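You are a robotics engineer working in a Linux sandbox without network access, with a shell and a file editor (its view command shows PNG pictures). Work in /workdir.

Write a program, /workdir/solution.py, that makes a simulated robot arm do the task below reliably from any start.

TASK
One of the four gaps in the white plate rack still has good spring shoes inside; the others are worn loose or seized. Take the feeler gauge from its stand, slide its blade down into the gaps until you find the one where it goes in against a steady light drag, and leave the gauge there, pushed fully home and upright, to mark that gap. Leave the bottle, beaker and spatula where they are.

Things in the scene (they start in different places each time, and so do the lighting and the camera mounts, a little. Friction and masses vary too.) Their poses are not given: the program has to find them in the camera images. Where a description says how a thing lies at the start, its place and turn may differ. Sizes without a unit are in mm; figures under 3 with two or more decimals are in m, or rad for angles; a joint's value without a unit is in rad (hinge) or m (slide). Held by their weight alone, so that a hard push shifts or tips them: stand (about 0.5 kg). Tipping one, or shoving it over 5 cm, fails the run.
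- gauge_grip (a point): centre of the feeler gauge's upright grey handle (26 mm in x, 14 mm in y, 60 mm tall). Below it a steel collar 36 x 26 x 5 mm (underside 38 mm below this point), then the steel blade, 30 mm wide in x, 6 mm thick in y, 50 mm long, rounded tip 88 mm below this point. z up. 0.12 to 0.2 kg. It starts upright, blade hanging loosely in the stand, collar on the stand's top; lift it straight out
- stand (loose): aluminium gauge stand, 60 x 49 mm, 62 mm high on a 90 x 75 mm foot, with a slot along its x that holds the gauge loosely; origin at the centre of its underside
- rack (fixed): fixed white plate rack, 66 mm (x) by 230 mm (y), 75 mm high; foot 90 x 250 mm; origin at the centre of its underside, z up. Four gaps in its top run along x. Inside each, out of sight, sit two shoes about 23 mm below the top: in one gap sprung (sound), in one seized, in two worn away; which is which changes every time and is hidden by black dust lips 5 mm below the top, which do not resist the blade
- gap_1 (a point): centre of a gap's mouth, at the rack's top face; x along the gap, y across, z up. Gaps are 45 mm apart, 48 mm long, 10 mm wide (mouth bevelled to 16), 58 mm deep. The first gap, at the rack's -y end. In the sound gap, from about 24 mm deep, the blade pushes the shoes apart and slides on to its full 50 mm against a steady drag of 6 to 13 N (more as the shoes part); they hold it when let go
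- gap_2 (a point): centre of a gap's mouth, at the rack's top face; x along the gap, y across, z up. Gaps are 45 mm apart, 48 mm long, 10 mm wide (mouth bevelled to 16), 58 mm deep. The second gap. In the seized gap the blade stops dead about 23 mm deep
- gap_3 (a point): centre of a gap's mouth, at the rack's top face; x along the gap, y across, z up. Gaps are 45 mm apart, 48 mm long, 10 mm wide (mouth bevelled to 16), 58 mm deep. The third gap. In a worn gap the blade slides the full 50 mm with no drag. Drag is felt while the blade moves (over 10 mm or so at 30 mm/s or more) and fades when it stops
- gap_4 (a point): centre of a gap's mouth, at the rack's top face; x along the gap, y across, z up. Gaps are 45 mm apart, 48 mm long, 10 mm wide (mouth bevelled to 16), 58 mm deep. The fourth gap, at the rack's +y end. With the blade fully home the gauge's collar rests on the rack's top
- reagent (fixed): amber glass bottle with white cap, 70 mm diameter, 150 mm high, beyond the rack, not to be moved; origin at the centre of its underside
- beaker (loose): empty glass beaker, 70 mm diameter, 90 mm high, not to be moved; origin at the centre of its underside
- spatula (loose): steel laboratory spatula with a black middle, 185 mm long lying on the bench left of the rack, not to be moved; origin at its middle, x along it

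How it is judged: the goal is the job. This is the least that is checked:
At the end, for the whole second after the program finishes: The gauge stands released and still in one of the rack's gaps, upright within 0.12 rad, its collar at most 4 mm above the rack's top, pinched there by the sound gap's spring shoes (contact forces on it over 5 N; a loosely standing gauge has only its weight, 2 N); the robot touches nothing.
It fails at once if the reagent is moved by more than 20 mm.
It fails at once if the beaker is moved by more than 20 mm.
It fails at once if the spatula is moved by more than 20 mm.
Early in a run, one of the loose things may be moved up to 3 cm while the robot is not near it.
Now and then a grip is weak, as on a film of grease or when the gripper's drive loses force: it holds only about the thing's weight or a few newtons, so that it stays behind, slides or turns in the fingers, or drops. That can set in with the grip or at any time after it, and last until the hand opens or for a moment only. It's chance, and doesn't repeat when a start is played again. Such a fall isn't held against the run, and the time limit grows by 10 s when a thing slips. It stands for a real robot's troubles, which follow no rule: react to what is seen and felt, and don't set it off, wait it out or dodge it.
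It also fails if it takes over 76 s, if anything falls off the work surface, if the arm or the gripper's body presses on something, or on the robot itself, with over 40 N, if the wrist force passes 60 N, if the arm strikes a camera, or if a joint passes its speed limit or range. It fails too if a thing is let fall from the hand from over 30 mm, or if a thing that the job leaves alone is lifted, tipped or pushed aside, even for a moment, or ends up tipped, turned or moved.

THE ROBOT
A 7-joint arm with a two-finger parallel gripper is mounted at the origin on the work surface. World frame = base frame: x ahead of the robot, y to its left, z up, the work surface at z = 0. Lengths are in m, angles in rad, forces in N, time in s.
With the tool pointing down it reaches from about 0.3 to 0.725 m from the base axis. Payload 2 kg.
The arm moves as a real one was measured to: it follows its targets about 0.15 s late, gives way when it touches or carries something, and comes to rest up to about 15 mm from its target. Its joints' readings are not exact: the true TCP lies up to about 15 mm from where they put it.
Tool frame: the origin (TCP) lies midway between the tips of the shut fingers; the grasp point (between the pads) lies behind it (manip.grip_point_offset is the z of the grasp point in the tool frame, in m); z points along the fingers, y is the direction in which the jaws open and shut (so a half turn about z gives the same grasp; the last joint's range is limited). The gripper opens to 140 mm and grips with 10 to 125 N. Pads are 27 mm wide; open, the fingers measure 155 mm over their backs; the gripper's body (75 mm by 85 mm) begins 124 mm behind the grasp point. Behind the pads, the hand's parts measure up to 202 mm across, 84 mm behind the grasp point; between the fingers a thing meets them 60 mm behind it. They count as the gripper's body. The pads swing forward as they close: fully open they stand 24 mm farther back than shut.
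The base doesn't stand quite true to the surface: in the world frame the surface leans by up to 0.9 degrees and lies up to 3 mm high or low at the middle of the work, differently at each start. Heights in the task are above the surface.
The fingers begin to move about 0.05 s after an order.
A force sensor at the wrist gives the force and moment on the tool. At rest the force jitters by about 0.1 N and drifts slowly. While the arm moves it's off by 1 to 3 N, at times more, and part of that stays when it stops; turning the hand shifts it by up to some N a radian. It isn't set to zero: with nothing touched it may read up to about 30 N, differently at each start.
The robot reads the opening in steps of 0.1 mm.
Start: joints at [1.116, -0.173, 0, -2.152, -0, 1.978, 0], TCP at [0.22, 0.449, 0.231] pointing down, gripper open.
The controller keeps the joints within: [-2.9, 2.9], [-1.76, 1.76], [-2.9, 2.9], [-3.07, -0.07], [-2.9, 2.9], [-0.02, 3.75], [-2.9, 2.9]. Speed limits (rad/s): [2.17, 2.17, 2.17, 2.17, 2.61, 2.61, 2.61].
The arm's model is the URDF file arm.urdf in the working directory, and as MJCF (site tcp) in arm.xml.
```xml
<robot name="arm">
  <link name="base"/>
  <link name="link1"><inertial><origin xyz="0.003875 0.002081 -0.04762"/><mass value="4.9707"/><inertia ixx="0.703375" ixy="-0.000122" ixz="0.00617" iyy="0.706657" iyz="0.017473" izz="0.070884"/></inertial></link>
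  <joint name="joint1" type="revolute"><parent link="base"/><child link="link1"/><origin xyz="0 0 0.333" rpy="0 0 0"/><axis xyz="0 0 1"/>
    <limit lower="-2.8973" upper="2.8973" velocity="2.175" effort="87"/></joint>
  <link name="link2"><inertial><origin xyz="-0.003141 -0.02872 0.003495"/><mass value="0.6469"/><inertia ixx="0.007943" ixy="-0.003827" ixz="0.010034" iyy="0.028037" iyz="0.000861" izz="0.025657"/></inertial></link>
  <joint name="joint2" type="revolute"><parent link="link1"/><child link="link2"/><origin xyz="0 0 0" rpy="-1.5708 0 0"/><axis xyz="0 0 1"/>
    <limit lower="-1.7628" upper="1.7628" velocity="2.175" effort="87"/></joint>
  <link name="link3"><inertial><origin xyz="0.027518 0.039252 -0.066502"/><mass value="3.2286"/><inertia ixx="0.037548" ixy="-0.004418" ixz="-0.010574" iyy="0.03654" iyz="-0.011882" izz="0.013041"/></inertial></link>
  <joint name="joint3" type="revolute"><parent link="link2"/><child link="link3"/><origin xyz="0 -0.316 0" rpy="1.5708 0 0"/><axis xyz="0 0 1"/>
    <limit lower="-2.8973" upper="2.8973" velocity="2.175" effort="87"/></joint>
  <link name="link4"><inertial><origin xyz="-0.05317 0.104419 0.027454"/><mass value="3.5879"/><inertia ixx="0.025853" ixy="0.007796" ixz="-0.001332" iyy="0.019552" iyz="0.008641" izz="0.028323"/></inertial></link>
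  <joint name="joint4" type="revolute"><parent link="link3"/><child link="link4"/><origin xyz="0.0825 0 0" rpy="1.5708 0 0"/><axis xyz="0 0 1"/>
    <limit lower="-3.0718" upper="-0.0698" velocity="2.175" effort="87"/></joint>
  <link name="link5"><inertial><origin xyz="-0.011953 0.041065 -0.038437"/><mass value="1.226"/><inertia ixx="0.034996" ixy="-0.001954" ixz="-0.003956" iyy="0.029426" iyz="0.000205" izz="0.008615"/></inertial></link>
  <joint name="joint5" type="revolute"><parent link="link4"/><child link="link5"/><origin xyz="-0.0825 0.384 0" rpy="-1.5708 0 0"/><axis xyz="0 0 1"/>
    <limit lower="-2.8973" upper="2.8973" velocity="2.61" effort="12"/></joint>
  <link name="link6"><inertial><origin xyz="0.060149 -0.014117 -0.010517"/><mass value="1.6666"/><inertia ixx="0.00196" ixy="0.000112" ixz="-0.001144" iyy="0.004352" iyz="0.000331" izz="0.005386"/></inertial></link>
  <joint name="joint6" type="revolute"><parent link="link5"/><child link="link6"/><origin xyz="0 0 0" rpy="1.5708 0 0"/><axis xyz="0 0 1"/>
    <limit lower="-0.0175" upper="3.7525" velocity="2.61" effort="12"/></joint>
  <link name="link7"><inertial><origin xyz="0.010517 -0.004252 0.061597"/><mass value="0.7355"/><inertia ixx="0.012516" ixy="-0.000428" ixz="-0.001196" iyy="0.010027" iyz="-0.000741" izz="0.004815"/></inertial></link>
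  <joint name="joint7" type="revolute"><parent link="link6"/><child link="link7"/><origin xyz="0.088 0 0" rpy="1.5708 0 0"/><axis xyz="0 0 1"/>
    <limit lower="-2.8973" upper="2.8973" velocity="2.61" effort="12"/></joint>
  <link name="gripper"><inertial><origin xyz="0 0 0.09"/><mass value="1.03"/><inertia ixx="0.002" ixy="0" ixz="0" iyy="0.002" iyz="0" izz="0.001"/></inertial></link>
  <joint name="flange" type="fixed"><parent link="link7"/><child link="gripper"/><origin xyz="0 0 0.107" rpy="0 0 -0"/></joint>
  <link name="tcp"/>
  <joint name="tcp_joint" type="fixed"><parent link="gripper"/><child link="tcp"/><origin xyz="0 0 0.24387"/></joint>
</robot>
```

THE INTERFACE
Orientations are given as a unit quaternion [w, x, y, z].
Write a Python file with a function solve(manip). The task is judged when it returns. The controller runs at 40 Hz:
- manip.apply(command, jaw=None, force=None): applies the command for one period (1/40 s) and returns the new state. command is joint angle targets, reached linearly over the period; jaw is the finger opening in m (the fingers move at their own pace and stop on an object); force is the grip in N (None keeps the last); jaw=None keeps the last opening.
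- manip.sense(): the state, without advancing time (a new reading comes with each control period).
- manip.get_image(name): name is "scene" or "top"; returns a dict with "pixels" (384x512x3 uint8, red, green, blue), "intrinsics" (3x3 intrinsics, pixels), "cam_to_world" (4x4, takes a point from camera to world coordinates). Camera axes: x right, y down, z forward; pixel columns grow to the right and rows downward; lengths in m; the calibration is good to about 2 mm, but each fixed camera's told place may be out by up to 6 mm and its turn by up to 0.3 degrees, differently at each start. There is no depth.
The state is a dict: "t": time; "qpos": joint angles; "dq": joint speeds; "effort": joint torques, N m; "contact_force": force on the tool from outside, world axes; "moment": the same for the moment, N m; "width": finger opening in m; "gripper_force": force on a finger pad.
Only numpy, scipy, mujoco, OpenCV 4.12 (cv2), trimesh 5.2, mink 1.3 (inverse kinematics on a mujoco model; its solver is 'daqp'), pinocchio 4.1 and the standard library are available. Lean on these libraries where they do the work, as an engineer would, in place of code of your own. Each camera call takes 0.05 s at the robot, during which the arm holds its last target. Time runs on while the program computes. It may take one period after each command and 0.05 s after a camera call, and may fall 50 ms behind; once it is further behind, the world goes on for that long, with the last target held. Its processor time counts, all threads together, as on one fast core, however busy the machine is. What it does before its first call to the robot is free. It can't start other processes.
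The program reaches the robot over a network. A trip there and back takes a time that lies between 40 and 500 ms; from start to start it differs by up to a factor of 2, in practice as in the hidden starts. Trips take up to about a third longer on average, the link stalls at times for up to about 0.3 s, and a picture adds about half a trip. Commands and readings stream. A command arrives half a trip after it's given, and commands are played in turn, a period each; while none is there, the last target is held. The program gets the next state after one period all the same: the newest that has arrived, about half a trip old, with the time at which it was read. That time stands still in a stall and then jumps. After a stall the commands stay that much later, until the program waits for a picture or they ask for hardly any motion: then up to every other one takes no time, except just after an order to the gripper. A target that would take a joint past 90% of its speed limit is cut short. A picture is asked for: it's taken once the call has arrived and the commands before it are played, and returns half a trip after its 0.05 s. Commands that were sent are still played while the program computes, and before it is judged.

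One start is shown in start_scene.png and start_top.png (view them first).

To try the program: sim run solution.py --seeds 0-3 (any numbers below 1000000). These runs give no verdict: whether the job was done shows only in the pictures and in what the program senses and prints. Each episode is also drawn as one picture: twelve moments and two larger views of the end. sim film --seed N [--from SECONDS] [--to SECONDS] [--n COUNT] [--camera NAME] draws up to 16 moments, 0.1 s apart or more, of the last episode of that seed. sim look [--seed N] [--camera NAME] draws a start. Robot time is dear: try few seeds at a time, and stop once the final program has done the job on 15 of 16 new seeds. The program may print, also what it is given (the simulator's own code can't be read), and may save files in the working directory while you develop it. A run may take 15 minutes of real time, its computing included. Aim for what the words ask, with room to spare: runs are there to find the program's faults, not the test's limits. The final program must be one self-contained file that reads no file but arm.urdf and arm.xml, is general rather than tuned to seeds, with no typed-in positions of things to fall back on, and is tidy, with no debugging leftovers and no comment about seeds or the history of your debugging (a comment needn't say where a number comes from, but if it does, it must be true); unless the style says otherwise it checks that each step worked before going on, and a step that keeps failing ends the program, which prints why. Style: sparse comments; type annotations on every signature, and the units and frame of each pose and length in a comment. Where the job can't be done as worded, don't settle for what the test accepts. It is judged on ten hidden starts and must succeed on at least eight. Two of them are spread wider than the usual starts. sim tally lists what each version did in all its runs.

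View /workdir/start_scene.png

View /workdir/start_top.png

```bash
cd /workdir; ls -la; cat arm.xml; sim --help; sim run --help; nproc; python -V
```

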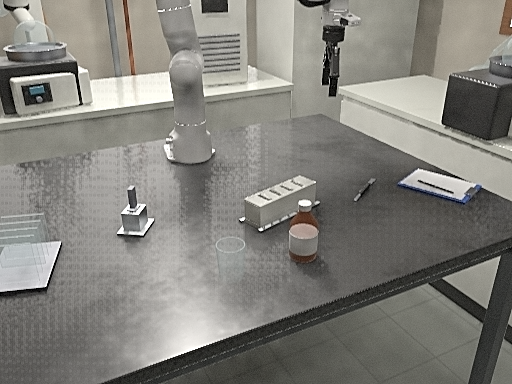

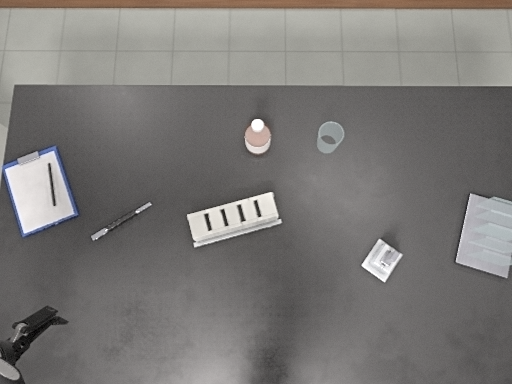

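```text
total 560
drwxr-xr-x  3 agent agent   4096 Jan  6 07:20 .
drwxr-xr-x 23 root  root    4096 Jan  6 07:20 ..
-rw-r--r--  1 agent agent   3564 Jan  1  1970 arm.urdf
-rw-r--r--  1 agent agent   2537 Jan  1  1970 arm.xml
drwxr-xr-x  2 agent agent   4096 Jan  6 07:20 pics
-rw-r--r--  1 agent agent 308295 Jan  1  1970 start_scene.png
-rw-r--r--  1 agent agent 240419 Jan  1  1970 start_top.png
<mujoco model="arm">
  <compiler angle="radian" eulerseq="XYZ"/>
  <worldbody>
    <body name="link1" pos="0 0 0.333" euler="0 0 0">
      <joint name="joint1" axis="0 0 1" range="-2.8973 2.8973" armature="0.135"/>
      <inertial pos="0.003875 0.002081 -0.04762" mass="4.9707" fullinertia="0.703375 0.706657 0.070884 -0.000122 0.00617 0.017473"/>
      <body name="link2" pos="0 0 0" euler="-1.5708 0 0">
        <joint name="joint2" axis="0 0 1" range="-1.7628 1.7628" armature="0.271"/>
        <inertial pos="-0.003141 -0.02872 0.003495" mass="0.6469" fullinertia="0.007943 0.028037 0.025657 -0.003827 0.010034 0.000861"/>
        <body name="link3" pos="0 -0.316 0" euler="1.5708 0 0">
          <joint name="joint3" axis="0 0 1" range="-2.8973 2.8973" armature="0.0984"/>
          <inertial pos="0.027518 0.039252 -0.066502" mass="3.2286" fullinertia="0.037548 0.03654 0.013041 -0.004418 -0.010574 -0.011882"/>
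          <body name="link4" pos="0.0825 0 0" euler="1.5708 0 0">
            <joint name="joint4" axis="0 0 1" range="-3.0718 -0.0698" armature="0.0771"/>
            <inertial pos="-0.05317 0.104419 0.027454" mass="3.5879" fullinertia="0.025853 0.019552 0.028323 0.007796 -0.001332 0.008641"/>
            <body name="link5" pos="-0.0825 0.384 0" euler="-1.5708 0 0">
              <joint name="joint5" axis="0 0 1" range="-2.8973 2.8973" armature="0.0378"/>
              <inertial pos="-0.011953 0.041065 -0.038437" mass="1.226" fullinertia="0.034996 0.029426 0.008615 -0.001954 -0.003956 0.000205"/>
              <body name="link6" pos="0 0 0" euler="1.5708 0 0">
                <joint name="joint6" axis="0 0 1" range="-0.0175 3.7525" armature="0.0402"/>
                <inertial pos="0.060149 -0.014117 -0.010517" mass="1.6666" fullinertia="0.00196 0.004352 0.005386 0.000112 -0.001144 0.000331"/>
                <body name="link7" pos="0.088 0 0" euler="1.5708 0 0">
                  <joint name="joint7" axis="0 0 1" range="-2.8973 2.8973" armature="0.0228"/>
                  <inertial pos="0.010517 -0.004252 0.061597" mass="0.7355" fullinertia="0.012516 0.010027 0.004815 -0.000428 -0.001196 -0.000741"/>
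                  <body name="gripper" pos="0 0 0.107" euler="0 0 -0">
                    <inertial pos="0 0 0.090" mass="1.03" diaginertia="0.002 0.002 0.001"/>
                    <site name="tcp" pos="0 0 0.24387"/>
                  </body>
                </body>
              </body>
            </body>
          </body>
        </body>
      </body>
    </body>
  </worldbody>
</mujoco>usage: sim [-h] {run,look,film,tally} ...

positional arguments:
  {run,look,film,tally}

options:
  -h, --help            show this help message and exit
usage: sim run [-h] [--seeds SEEDS] [--film] program

positional arguments:
  program

options:
  -h, --help     show this help message and exit
  --seeds SEEDS
  --film
4
Python 3.13.15
```

```bash
cd /workdir; sim look --help; sim film --help; sim tally; for s in 0 1 2 3 4 5; do sim look --seed $s; done; ls -la pics
```

```text
usage: sim look [-h] [--seed SEED] [--camera CAMERA]

options:
  -h, --help       show this help message and exit
  --seed SEED
  --camera CAMERA
usage: sim film [-h] [--seed SEED] [--from START] [--to STOP] [--n N]
                [--camera CAMERA]

options:
  -h, --help       show this help message and exit
  --seed SEED
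  --from START
  --to STOP
  --n N
  --camera CAMERA
no runs yet
picture: /workdir/pics/look_1.png
picture: /workdir/pics/look_2.png
picture: /workdir/pics/look_3.png
picture: /workdir/pics/look_4.png
picture: /workdir/pics/look_5.png
picture: /workdir/pics/look_6.png
total 1788
drwxr-xr-x 2 agent agent   4096 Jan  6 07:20 .
drwxr-xr-x 3 agent agent   4096 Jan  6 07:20 ..
-rw-r--r-- 1 agent agent 305164 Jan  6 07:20 look_1.png
-rw-r--r-- 1 agent agent 299009 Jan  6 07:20 look_2.png
-rw-r--r-- 1 agent agent 306312 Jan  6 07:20 look_3.png
-rw-r--r-- 1 agent agent 295865 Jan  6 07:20 look_4.png
-rw-r--r-- 1 agent agent 305918 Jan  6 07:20 look_5.png
-rw-r--r-- 1 agent agent 298138 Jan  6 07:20 look_6.png
```

```bash
cd /workdir; for s in 0 1 2 3 4 5; do sim look --seed $s --camera top; done; python -c "
import cv2,numpy as np
a=[cv2.imread(f'pics/look_{i}.png') for i in range(1,13)]
print([x.shape for x in a])
cv2.imwrite('m1.png',np.vstack([np.hstack(a[0:3]),np.hstack(a[3:6])]))
cv2.imwrite('m2.png',np.vstack([np.hstack(a[6:9]),np.hstack(a[9:12])]))
"
```

View /workdir/m1.png

View /workdir/m2.png

```text
picture: /workdir/pics/look_7.png
picture: /workdir/pics/look_8.png
picture: /workdir/pics/look_9.png
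picture: /workdir/pics/look_10.png
picture: /workdir/pics/look_11.png
picture: /workdir/pics/look_12.png
[(384, 512, 3), (384, 512, 3), (384, 512, 3), (384, 512, 3), (384, 512, 3), (384, 512, 3), (384, 512, 3), (384, 512, 3), (384, 512, 3), (384, 512, 3), (384, 512, 3), (384, 512, 3)]
```

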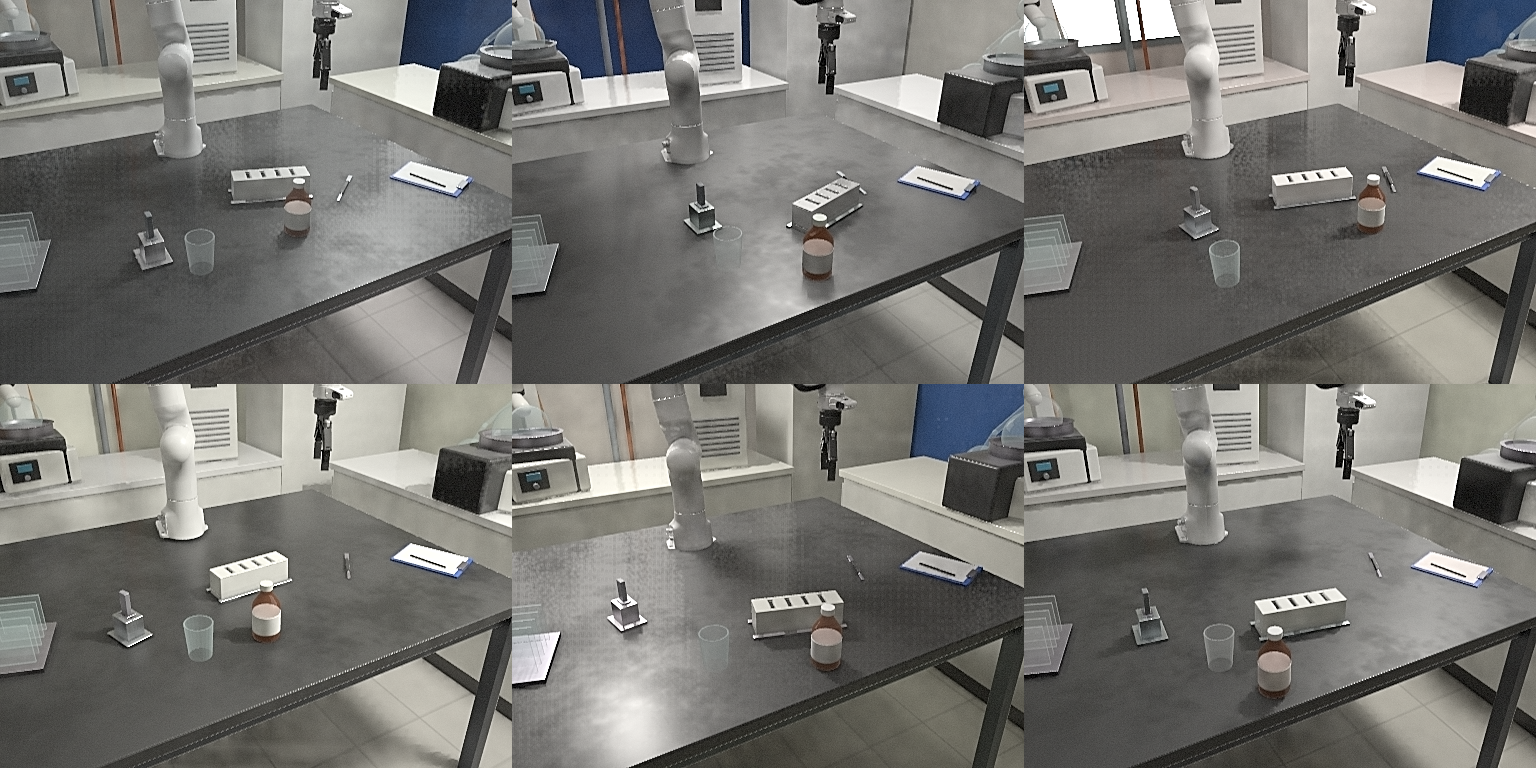

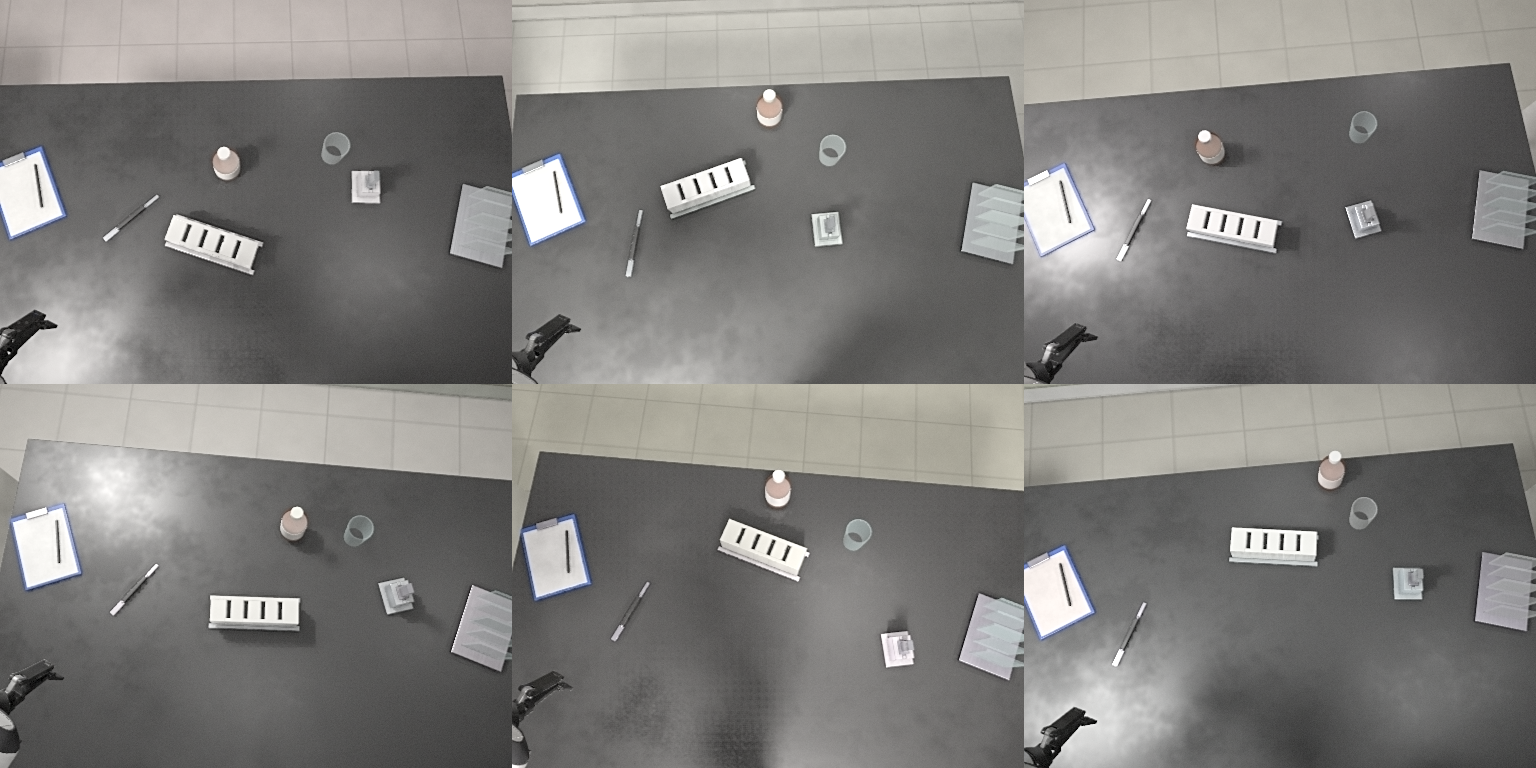

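```bash
mkdir -p /workdir/dev/data; cd /workdir; cat > dev/snap.py <<'E'
import numpy as np, pickle, os, time
def solve(manip):
    print([a for a in dir(manip) if not a.startswith('_')], manip.grip_point_offset)
    s=manip.sense(); ts=[s['t']]
    ims=[]
    for n in ['top','scene','top','scene']:
        ims.append((n,manip.get_image(n))); ts.append(manip.sense()['t'])
    print(s, ts)
    for n,i in ims[:2]: print(n,{k:v for k,v in i.items() if k!='pixels'})
    k=len(os.listdir('/workdir/dev/data'))
    pickle.dump(ims,open(f'/workdir/dev/data/snap{k:02d}.pkl','wb'))
E
sim run dev/snap.py --seeds 0-1; ls dev/data
```

```text
seed 0: ran (2.68 s)
  peaks (forces smoothed over 0.04 s; joint_speed as a share of its limit): {'wrist_N': 0.05, 'joint_speed': 0.0}
  printed:
    ['Unreachable', 'apply', 'get_image', 'grip_point_offset', 'sense'] -0.0188
    {'t': 0.0, 'qpos': array([ 1.11598264e+00, -1.71197772e-01,  3.37146182e-05, -2.15171251e+00,
           -2.71213291e-07,  1.97844679e+00,  3.29936931e-05]), 'dq': array([-0.00325543, -0.00129257, -0.00282633, -0.00050156,  0.00113024,
            0.00481773,  0.00046465]), 'effort': array([ -0.11280174, -26.47561456,  -0.29969214,  24.16823927,
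             0.65214069,   2.60773428,  -0.05403658]), 'contact_force': array([  4.54395396,   8.51566579, -14.24984523]), 'moment': array([ 0.1953954 , -0.27240316, -0.10334794]), 'gripper_force': 0.0, 'width': 0.14003900000000002} [0.0, 0.2417, 0.6083, 0.925, 1.2833]
    top {'intrinsics': array([[441.02775129,   0.        , 256.74849189],
           [  0.        , 441.02775129, 192.65664056],
           [  0.        ,   0.        ,   1.        ]]), 'cam_to_world': array([[-0.02407516, -0.97394241,  0.22551399,  0.3317875 ],
           [-0.99965387,  0.02584684,  0.00490662, -0.01690119],
           [-0.01060759, -0.22531781, -0.97422757,  1.20137038],
           [ 0.        ,  0.        ,  0.        ,  1.        ]])}
    scene {'intrinsics': array([[492.04511028,   0.        , 258.47904562],
           [  0.        , 492.04511028, 197.11865468],
           [  0.        ,   0.        ,   1.        ]]), 'cam_to_world': array([[ 0.48621134,  0.40873125, -0.77235827,  1.6189324 ],
           [ 0.87377013, -0.2161259 ,  0.43567803, -0.58222579],
           [ 0.0111486 , -0.88669519, -0.46222002,  0.70860449],
           [ 0.        ,  0.        ,  0.        ,  1.        ]])}
seed 1: ran (2.33 s)
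  peaks (forces smoothed over 0.04 s; joint_speed as a share of its limit): {'wrist_N': 0.05, 'joint_speed': 0.0}
  printed:
    ['Unreachable', 'apply', 'get_image', 'grip_point_offset', 'sense'] -0.0188
    {'t': 0.0, 'qpos': array([ 1.11600355e+00, -1.71153074e-01,  2.22452915e-05, -2.15172331e+00,
            5.95282381e-06,  1.97851065e+00, -8.97477528e-06]), 'dq': array([-0.00280253, -0.00068396,  0.00299282,  0.00202826,  0.00138838,
            0.00214206,  0.00151173]), 'effort': array([ -0.3109651 , -26.07096488,  -0.52045943,  24.26391415,
             0.66362141,   2.6469818 ,  -0.05307347]), 'contact_force': array([ 1.20794716, -8.2735309 , -3.6787054 ]), 'moment': array([-0.0851872 ,  0.02148368, -0.1018553 ]), 'gripper_force': 0.0, 'width': 0.14003900000000002} [0.0, 0.1917, 0.425, 0.6667, 0.925]
    top {'intrinsics': array([[441.02775129,   0.        , 256.74849189],
           [  0.        , 441.02775129, 192.65664056],
           [  0.        ,   0.        ,   1.        ]]), 'cam_to_world': array([[-3.85695661e-02, -9.74472446e-01,  2.21169256e-01,
             3.29146506e-01],
           [-9.99218711e-01,  3.95215527e-02, -1.21029154e-04,
             4.70604931e-03],
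           [-8.62301285e-03, -2.21001127e-01, -9.75235431e-01,
             1.22290417e+00],
           [ 0.00000000e+00,  0.00000000e+00,  0.00000000e+00,
             1.00000000e+00]])}
    scene {'intrinsics': array([[492.04511028,   0.        , 258.47904562],
           [  0.        , 492.04511028, 197.11865468],
           [  0.        ,   0.        ,   1.        ]]), 'cam_to_world': array([[ 0.50137857,  0.37647066, -0.77903105,  1.62980611],
           [ 0.86522618, -0.21629609,  0.45232694, -0.59715519],
           [ 0.00178645, -0.90082509, -0.43417849,  0.66006506],
           [ 0.        ,  0.        ,  0.        ,  1.        ]])}
2 run
snap00.pkl
snap01.pkl
```

```bash
cd /workdir; cat > dev/z.py <<'E'
import cv2,numpy as np
def crop(f,x,y,r=32,s=6):
    a=cv2.imread(f); return cv2.resize(a[y-r:y+r,x-r:x+r],None,fx=s,fy=s,interpolation=cv2.INTER_CUBIC)
sc=[(152,242),(190,212),(173,213),(129,234),(114,222),(126,234)]
tp=[(366,186),(315,228),(339,219),(397,211),(386,264),(384,198)]
r1=[crop(f'pics/look_{i+1}.png',*p,r=36,s=4) for i,p in enumerate(sc)]
r2=[crop(f'pics/look_{i+7}.png',*p,r=24,s=6) for i,p in enumerate(tp)]
cv2.imwrite('m1.png',np.vstack([np.hstack(r1),np.hstack(r2)]))
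r=[crop('pics/look_1.png',270,190,60,6),crop('pics/look_7.png',214,243,60,6)]
cv2.imwrite('m2.png',np.hstack(r))
E
python dev/z.py
```

View /workdir/m1.png

View /workdir/m2.png

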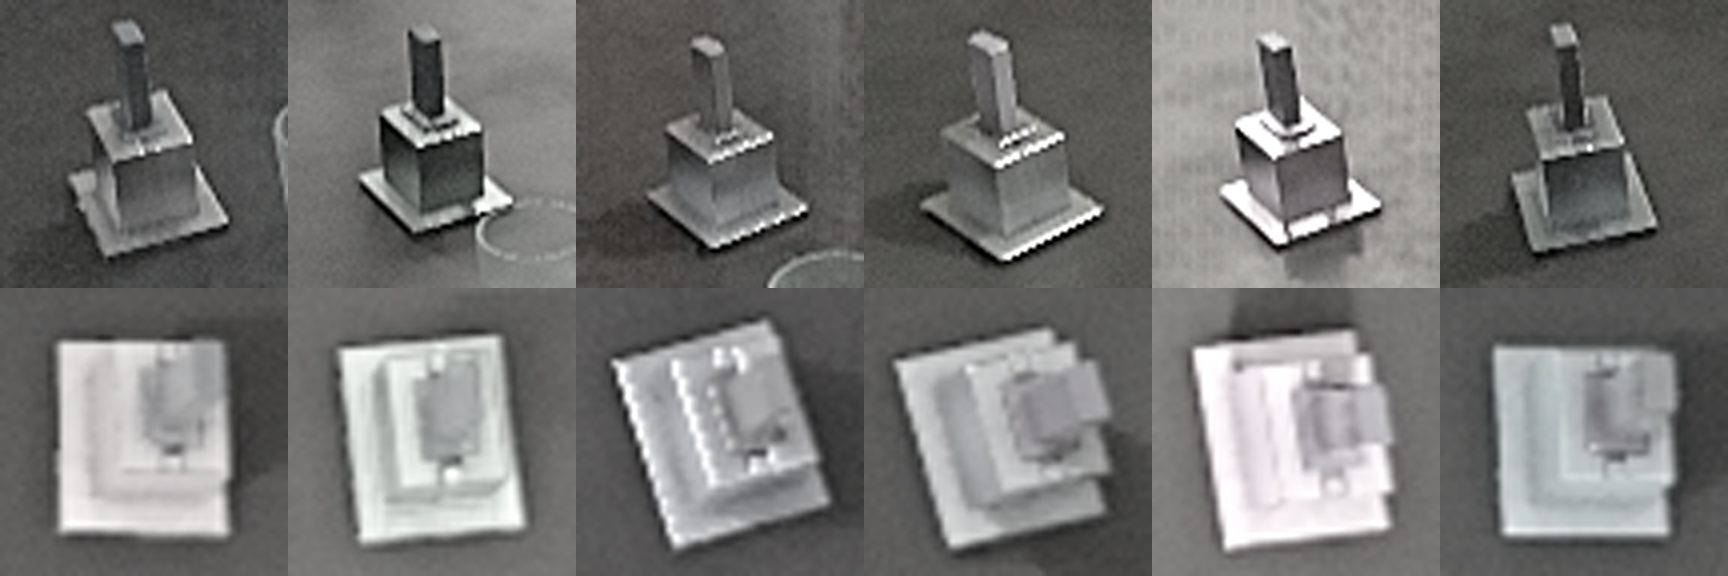

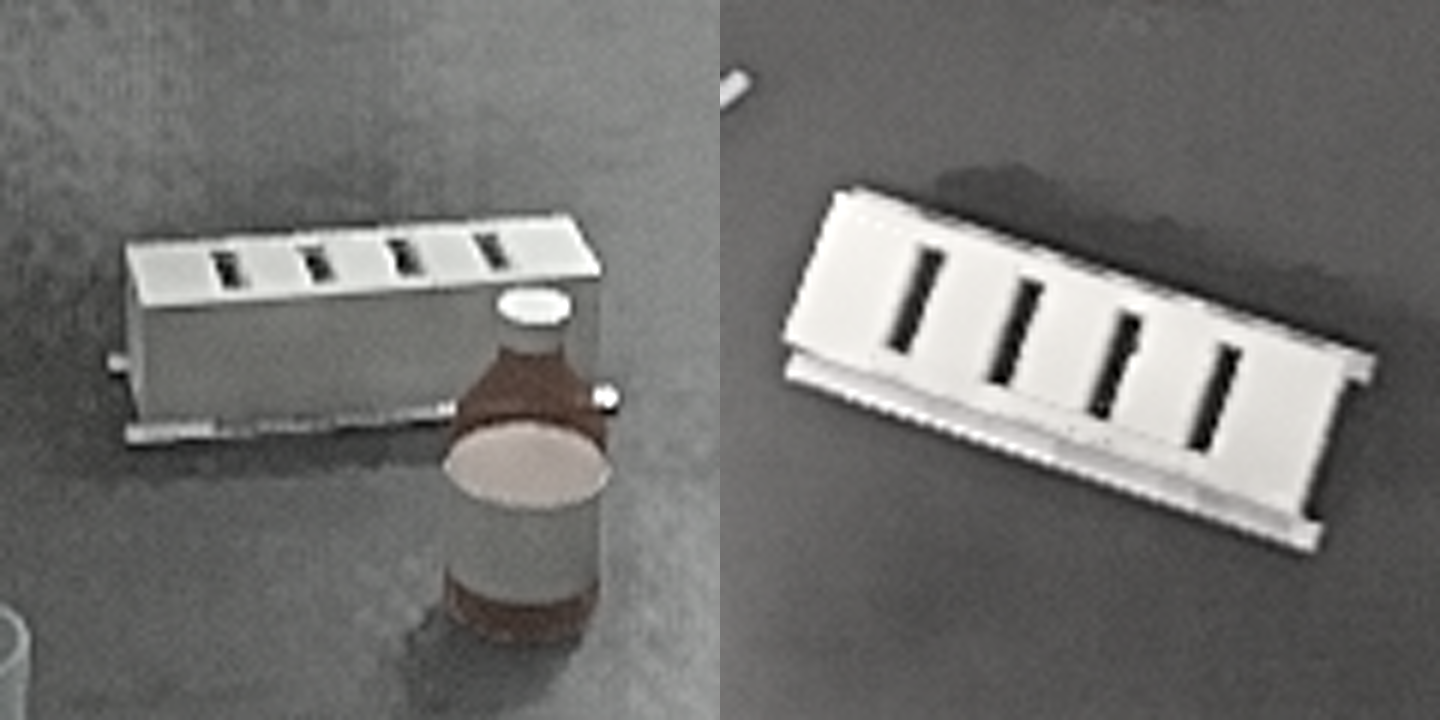

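```bash
cd /workdir; cat > dev/probe1.py <<'E'
import numpy as np, pickle, os, mujoco
from scipy.spatial.transform import Rotation as Rot
M=mujoco.MjModel.from_xml_path('arm.xml'); D=mujoco.MjData(M)
def fk(q):
    D.qpos[:]=q; mujoco.mj_kinematics(M,D); mujoco.mj_comPos(M,D)
    return D.site_xpos[0].copy(), D.site_xmat[0].reshape(3,3).copy()
def ik(p,R,q):
    q=q.copy(); J=np.zeros((6,7))
    for i in range(30):
        pp,RR=fk(q); e=np.r_[p-pp,Rot.from_matrix(R@RR.T).as_rotvec()]
        if np.linalg.norm(e)<1e-6: break
        mujoco.mj_jacSite(M,D,J[:3],J[3:],0); idx=[0,1,3,4,5,6]
        q[idx]+=np.clip(np.linalg.solve(J[:,idx],e),-.3,.3)
    return q
def down(y): return Rot.from_euler('z',y).as_matrix()@np.diag([1,-1,-1.])
def solve(manip):
    log=[]; ims=[]
    s=manip.sense(); q=s['qpos'].copy(); print(fk(q))
    def ap(q,jaw=None):
        s=manip.apply(q,jaw); log.append((q.copy(),s))
    def snap(tag):
        a=manip.get_image('top'); b=manip.get_image('scene'); ims.append((tag,a,b,manip.sense()))
    def go(p,yaw,T,jaw=None,hold=1.0):
        nonlocal q
        q1=ik(np.array(p),down(yaw),q); n=int(T*40)
        for i in range(1,n+1):
            u=i/n; ap(q+(q1-q)*(10*u**3-15*u**4+6*u**5),jaw)
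        q=q1
        for i in range(int(hold*40)): ap(q,jaw)
        s=log[-1][1]; print(p,np.round((fk(s['qpos'])[0]-p)*1e3,1),np.round((s['qpos']-q)*1e3,1),s['contact_force'].round(1),s['width'])
    snap('start')
    go([.45,0,.28],0,2,0.0); snap('mid')
    go([.58,-.30,.18],0,1.5,0.0); snap('stand closed')
    go([.58,-.30,.18],0,.1,0.05); snap('stand open')
    go([.58,-.30,.18],1.57,1.5,0.0); snap('stand closed 90')
    go([.45,-.30,.16],0,1.5,0.014); snap('stand2')
    go([.45,.10,.16],-.3,1.5,0.014); snap('rack')
    for d in [(0,0,-.005),(0,0,-.01),(0,.005,-.01),(0,.01,-.01),(.005,.01,-.01),(.01,.01,-.01),(0,0,0)]:
        go(np.array([.45,.10,.16])+d,-.3,.3,hold=.7)
    pickle.dump((log,ims),open('/workdir/dev/probe1.pkl','wb'))
E
sim run dev/probe1.py --seeds 0; python -c "
import pickle,cv2,numpy as np
log,ims=pickle.load(open('dev/probe1.pkl','rb'))
r=[np.hstack([a['pixels'],b['pixels']]) for t,a,b,s in ims[1:]]
cv2.imwrite('m1.png',np.vstack([np.hstack(r[i:i+2]) for i in (0,2,4)])[...,::-1])"
```

View /workdir/m1.png

```text
seed 0: ran (27.57 s)
  peaks (forces smoothed over 0.04 s; joint_speed as a share of its limit): {'wrist_N': 2.64, 'joint_speed': 0.73}
  printed:
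    (array([0.21954776, 0.44901429, 0.23008914]), array([[ 4.39292585e-01,  8.98343585e-01, -9.09492482e-04],
           [ 8.98341666e-01, -4.39293527e-01, -1.85720570e-03],
           [-2.06794299e-03, -1.17829887e-06, -9.99997862e-01]]))
    [0.45, 0, 0.28] [ 7.9  0.7 -2.4] [ 14.6  14.2 -14.5   4.8   0.   19.5 -21.9] [  5.    8.1 -14.6] 0.0
    [0.58, -0.3, 0.18] [-2.6  1.1 -3.1] [ 10.   -5.6 -10.1 -15.8   0.    8.7  15. ] [  5.    8.2 -14.4] 0.0
    [0.58, -0.3, 0.18] [-2.6  1.1 -3.1] [ 10.   -5.5 -10.  -15.7   0.    8.7  15. ] [  4.9   8.5 -14.5] 0.050042
    [0.58, -0.3, 0.18] [-2.9  0.7 -3.1] [  9.2  -5.5 -10.  -15.7   0.    8.7  17.1] [  3.8   8.6 -14.4] 0.0
    [0.45, -0.3, 0.16] [-2.1  0.7 -2.7] [  8.9  19.2 -10.   22.    0.  -27.  -23.3] [  4.9   8.2 -14.6] 0.014017000000000002
    [0.45, 0.1, 0.16] [-2.3 -2.7 -1.9] [-18.1  16.6  15.   17.3   0.  -24.4 -24.3] [  5.    8.3 -14.3] 0.014017000000000002
    [0.45  0.1   0.155] [-3.2 -2.9 -1.3] [-18.1  10.3  14.9  12.    0.  -22.6 -24.3] [  4.8   8.1 -14.1] 0.014017000000000002
    [0.45 0.1  0.15] [-4.  -3.1 -0.2] [-18.1   3.8  15.    7.7  -0.  -22.1 -24.3] [  4.9   8.  -14.2] 0.014017000000000002
    [0.45  0.105 0.15 ] [-4.7 -2.6 -0.1] [-16.2   0.4  14.6   4.2  -0.  -20.4 -23.1] [  5.    8.2 -14.2] 0.014017000000000002
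    [0.45 0.11 0.15] [-5.2 -2.7  0. ] [-16.   -3.   14.4   0.6   0.  -18.5 -23.3] [  5.    8.  -14.1] 0.014017000000000002
    [0.455 0.11  0.15 ] [-6.7 -2.7 -1.5] [-13.4 -10.3  12.5 -12.5   0.   -7.7 -20.7] [  4.8   7.8 -14.7] 0.014017000000000002
    [0.46 0.11 0.15] [-6.6 -2.2 -1.7] [-11.   -9.6  10.7 -12.7  -0.   -6.4 -18.2] [  5.2   7.8 -14.7] 0.014017000000000002
    [0.45 0.1  0.16] [ 6.   2.1 -3.5] [ 0.8 16.   1.   4.9  0.  19.  -2.2] [  5.    7.9 -13.9] 0.014017000000000002
seed 0 drawn, picture: /workdir/pics/film_3_0.png
1 run
```

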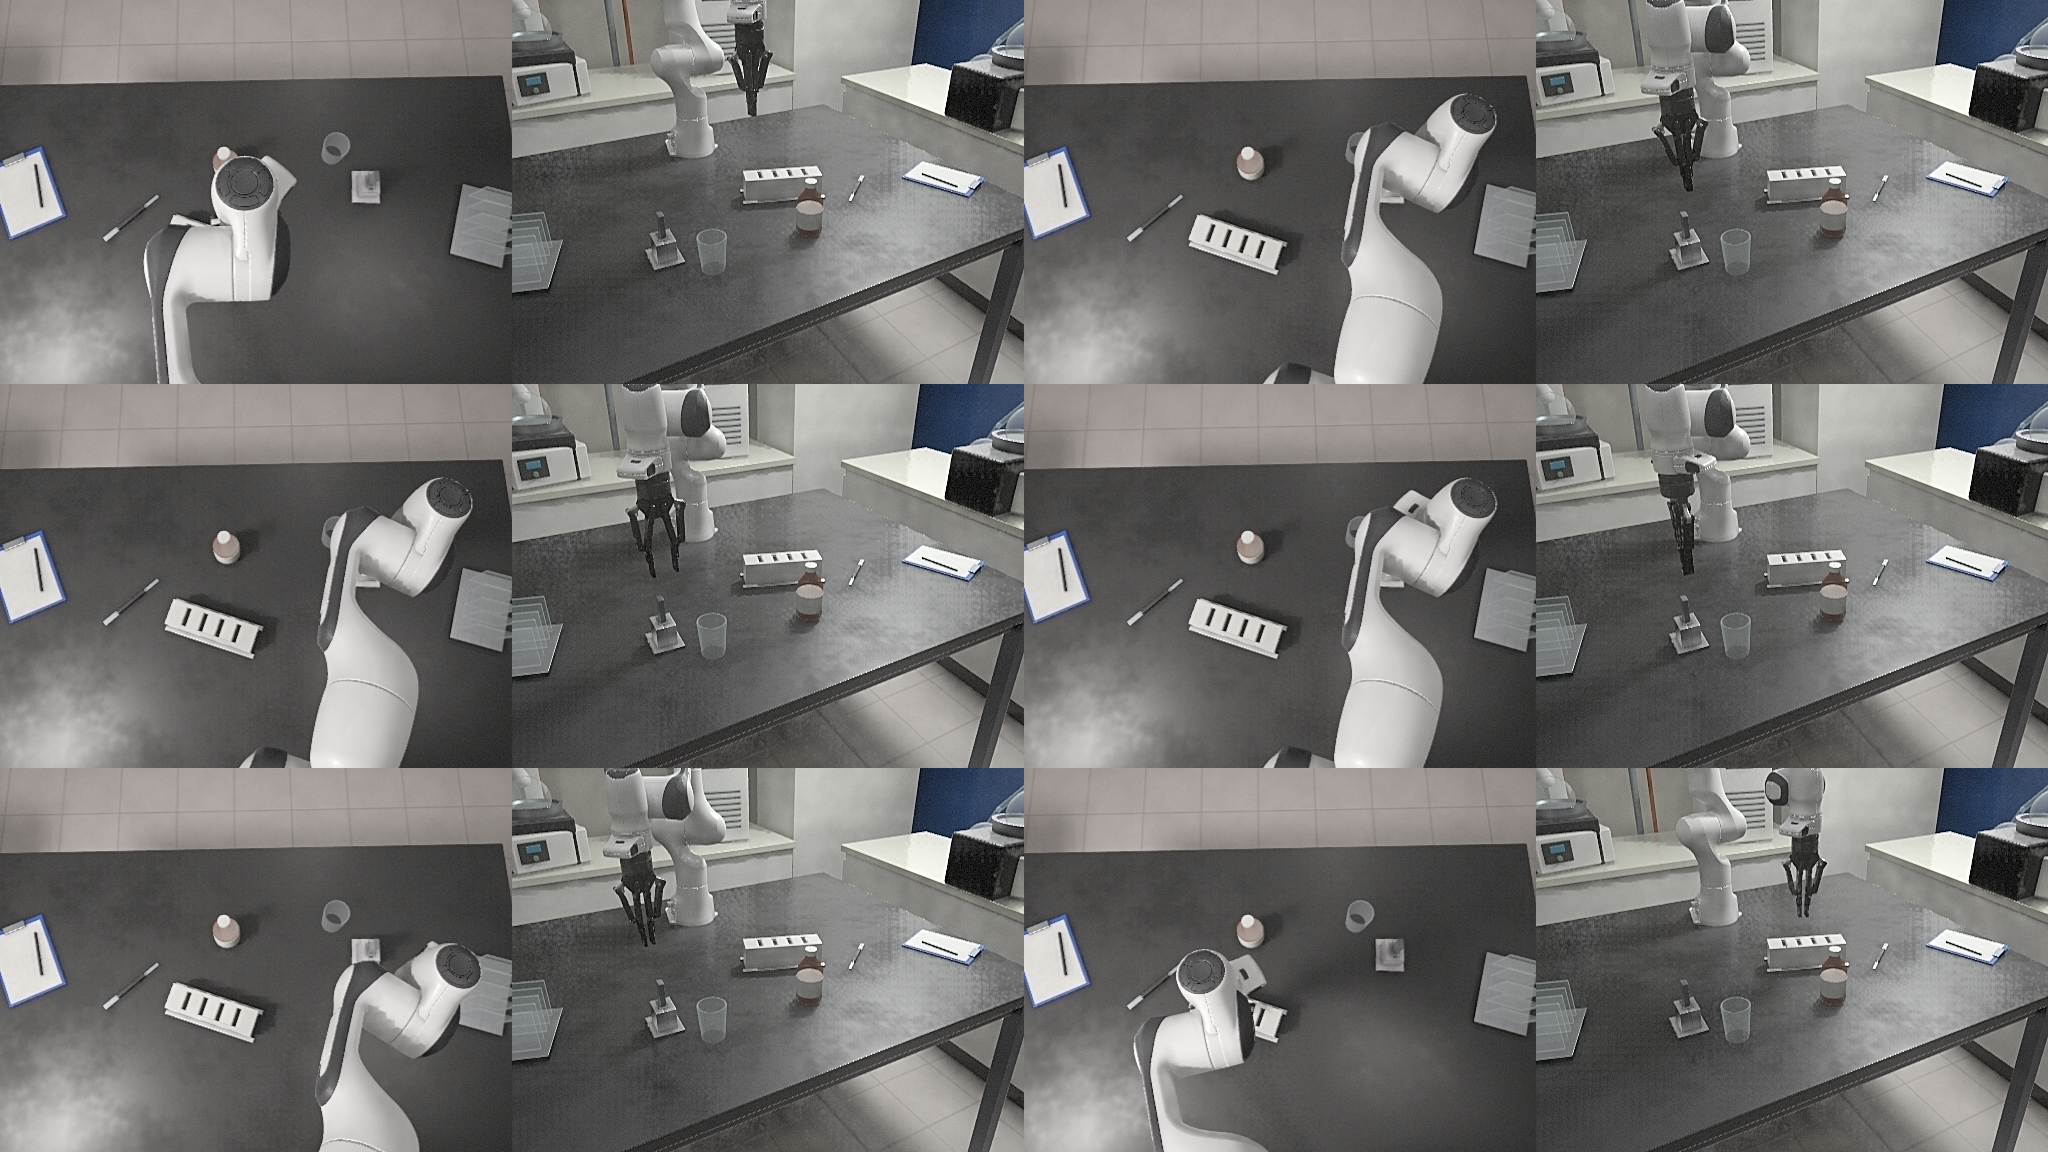

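```bash
cd /workdir; cat > dev/z2.py <<'E'
import pickle,cv2,numpy as np,sys
sys.path.insert(0,'dev'); from probe1 import fk
log,ims=pickle.load(open('dev/probe1.pkl','rb'))
out=[]
for t,a,b,s in ims[1:]:
    p,R=fk(s['qpos']); T=np.linalg.inv(b['cam_to_world']); u=b['intrinsics']@(T[:3,:3]@p+T[:3,3]); u=u[:2]/u[2]
    x,y=u.astype(int); c=b['pixels'][y-65:y+15,x-35:x+35]
    c=(255*(c/255.)**.6).astype(np.uint8)
    c=cv2.resize(c,None,fx=8,fy=8,interpolation=cv2.INTER_CUBIC); cv2.circle(c,(int((u[0]-x+35.5)*8),int((u[1]-y+65.5)*8)),4,(255,0,0),-1); out.append(c)
cv2.imwrite('m1.png',np.vstack([np.hstack(out[:3]),np.hstack(out[3:])])[...,::-1])
for i in list(range(0,130,5))+list(range(len(log)-45,len(log),2)):
    q,s=log[i]; print(i,round(s['t'],3),(fk(q)[0]*1e3).round(1),(fk(s['qpos'])[0]*1e3).round(1),s['contact_force'].round(1),round(s['width'],4))
E
python dev/z2.py; python -c "import matplotlib"
```

View /workdir/m1.png

```text
0 0.633 [219.6 449.  230.1] [219.5 449.  230.1] [  4.5   8.4 -14.4] 0.14
5 0.717 [221.4 447.9 230.3] [219.5 449.  230.1] [  4.5   8.4 -14.2] 0.14
10 0.883 [229.5 442.9 231.2] [219.6 449.  230.1] [  4.5   8.6 -14.3] 0.1377
15 0.967 [246.8 431.5 233.2] [219.5 449.  230. ] [  4.5   8.2 -14.7] 0.1176
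20 1.133 [273.2 412.  236.4] [220.  448.7 229.7] [  4.    9.2 -14.7] 0.076
25 1.258 [306.7 382.8 240.7] [226.6 445.5 229.7] [  2.7   9.5 -14.4] 0.0448
30 1.367 [343.4 343.5 245.8] [241.8 437.4 229.7] [  2.8  11.3 -15.2] 0.0177
35 1.5 [378.9 295.2 251.5] [272.2 419.4 230.9] [  3.7  11.1 -14.8] 0.0
40 1.6 [409.  240.7 257.4] [301.7 399.3 234. ] [  4.   11.3 -14.4] 0.0
45 1.725 [431.1 184.  263. ] [341.4 362.6 239.7] [  5.   11.  -15.1] 0.0
50 1.85 [444.7 130.  268.2] [380.1 314.8 246.4] [  6.1   9.3 -15. ] 0.0
55 2.008 [451.   83.  272.5] [420.9 243.8 254.5] [  6.4   8.2 -14.1] 0.0
60 2.1 [452.4  46.  275.9] [437.6 202.1 258.7] [  5.4   8.3 -13.3] 0.0
65 2.25 [451.7  20.4 278.2] [454.6 137.2 265. ] [  6.1   8.  -13.3] 0.0
70 2.367 [450.6   6.  279.5] [461.   90.4 269.4] [  4.8   7.3 -14.8] 0.0
75 2.5 [450.1   0.6 279.9] [462.3  47.5 273.5] [  4.7   6.8 -14.6] 0.0
80 2.633 [450.  -0. 280.] [460.7  18.9 276.2] [  5.1   6.7 -14.3] 0.0
85 2.725 [450.  -0. 280.] [459.4   7.3 277.3] [  5.1   7.4 -15.3] 0.0
90 2.875 [450.  -0. 280.] [ 4.582e+02 -4.000e-01  2.779e+02] [  4.9   7.3 -14.6] 0.0
95 2.983 [450.  -0. 280.] [ 4.580e+02 -3.000e-01  2.778e+02] [  5.1   8.1 -14.3] 0.0
100 3.133 [450.  -0. 280.] [457.9   0.8 277.6] [  5.3   8.4 -14.9] 0.0
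105 3.225 [450.  -0. 280.] [457.9   0.8 277.6] [  5.4   7.9 -14.6] 0.0
110 3.333 [450.  -0. 280.] [457.9   0.7 277.6] [  5.2   8.2 -14.6] 0.0
115 3.517 [450.  -0. 280.] [457.9   0.6 277.6] [  5.    8.1 -14.6] 0.0
120 4.317 [450.  -0. 280.] [457.9   0.6 277.6] [  5.1   8.3 -14.6] 0.0
125 4.433 [451.8  -1.8 279.8] [457.9   0.7 277.6] [  5.    8.3 -14.5] 0.0
799 24.95 [460. 110. 150.] [453.3 107.8 148.7] [  5.1   7.9 -14.7] 0.014
801 24.992 [460. 110. 150.] [453.4 107.8 148.5] [  4.9   7.7 -14.6] 0.014
803 25.05 [460. 110. 150.] [453.4 107.8 148.3] [  5.2   7.8 -14.7] 0.014
805 25.1 [459.7 109.6 150.4] [453.4 107.8 148.3] [  4.8   7.7 -14.6] 0.014
807 25.125 [457.9 107.9 152.2] [453.4 107.8 148.2] [  5.    7.8 -14.6] 0.014
809 25.175 [455.1 105.  155.1] [453.4 107.9 148.3] [  4.9   7.8 -14.5] 0.014
811 25.25 [452.1 102.1 158. ] [453.5 107.9 148.3] [  5.    7.7 -14.6] 0.014
813 25.275 [450.4 100.3 159.7] [453.5 107.9 148.3] [  4.9   7.9 -14.5] 0.014
815 25.308 [450. 100. 160.] [453.5 107.9 148.4] [  5.    7.8 -14.4] 0.014
817 25.4 [450. 100. 160.] [453.5 107.8 148.4] [  4.9   7.8 -14.6] 0.014
819 25.442 [450. 100. 160.] [453.6 107.7 148.4] [  4.7   8.3 -14.7] 0.014
821 25.492 [450. 100. 160.] [453.8 107.2 148.6] [  5.1   8.6 -14.6] 0.014
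823 25.533 [450. 100. 160.] [454.2 106.5 149.1] [  4.7   8.  -15. ] 0.014
825 25.583 [450. 100. 160.] [455.1 105.2 150.7] [  5.9   7.9 -15.5] 0.014
827 25.65 [450. 100. 160.] [456.6 103.6 153.5] [  5.1   7.6 -14.4] 0.014
829 25.683 [450. 100. 160.] [457.2 103.  154.9] [  4.3   7.6 -13.9] 0.014
831 25.733 [450. 100. 160.] [457.7 102.6 156.5] [  4.6   8.  -13.2] 0.014
833 25.758 [450. 100. 160.] [457.7 102.5 157. ] [  5.    8.  -13.2] 0.014
835 25.783 [450. 100. 160.] [457.6 102.5 157.3] [  4.9   8.5 -13.6] 0.014
837 25.783 [450. 100. 160.] [457.6 102.5 157.3] [  4.9   8.5 -13.6] 0.014
839 25.783 [450. 100. 160.] [457.6 102.5 157.3] [  4.9   8.5 -13.6] 0.014
841 26.0 [450. 100. 160.] [456.1 102.1 156.6] [  4.9   8.1 -14. ] 0.014
843 26.05 [450. 100. 160.] [456.  102.1 156.5] [  5.    7.9 -13.9] 0.014
Traceback (most recent call last):
  File "<string>", line 1, in <module>
    import matplotlib
ModuleNotFoundError: No module named 'matplotlib'
```

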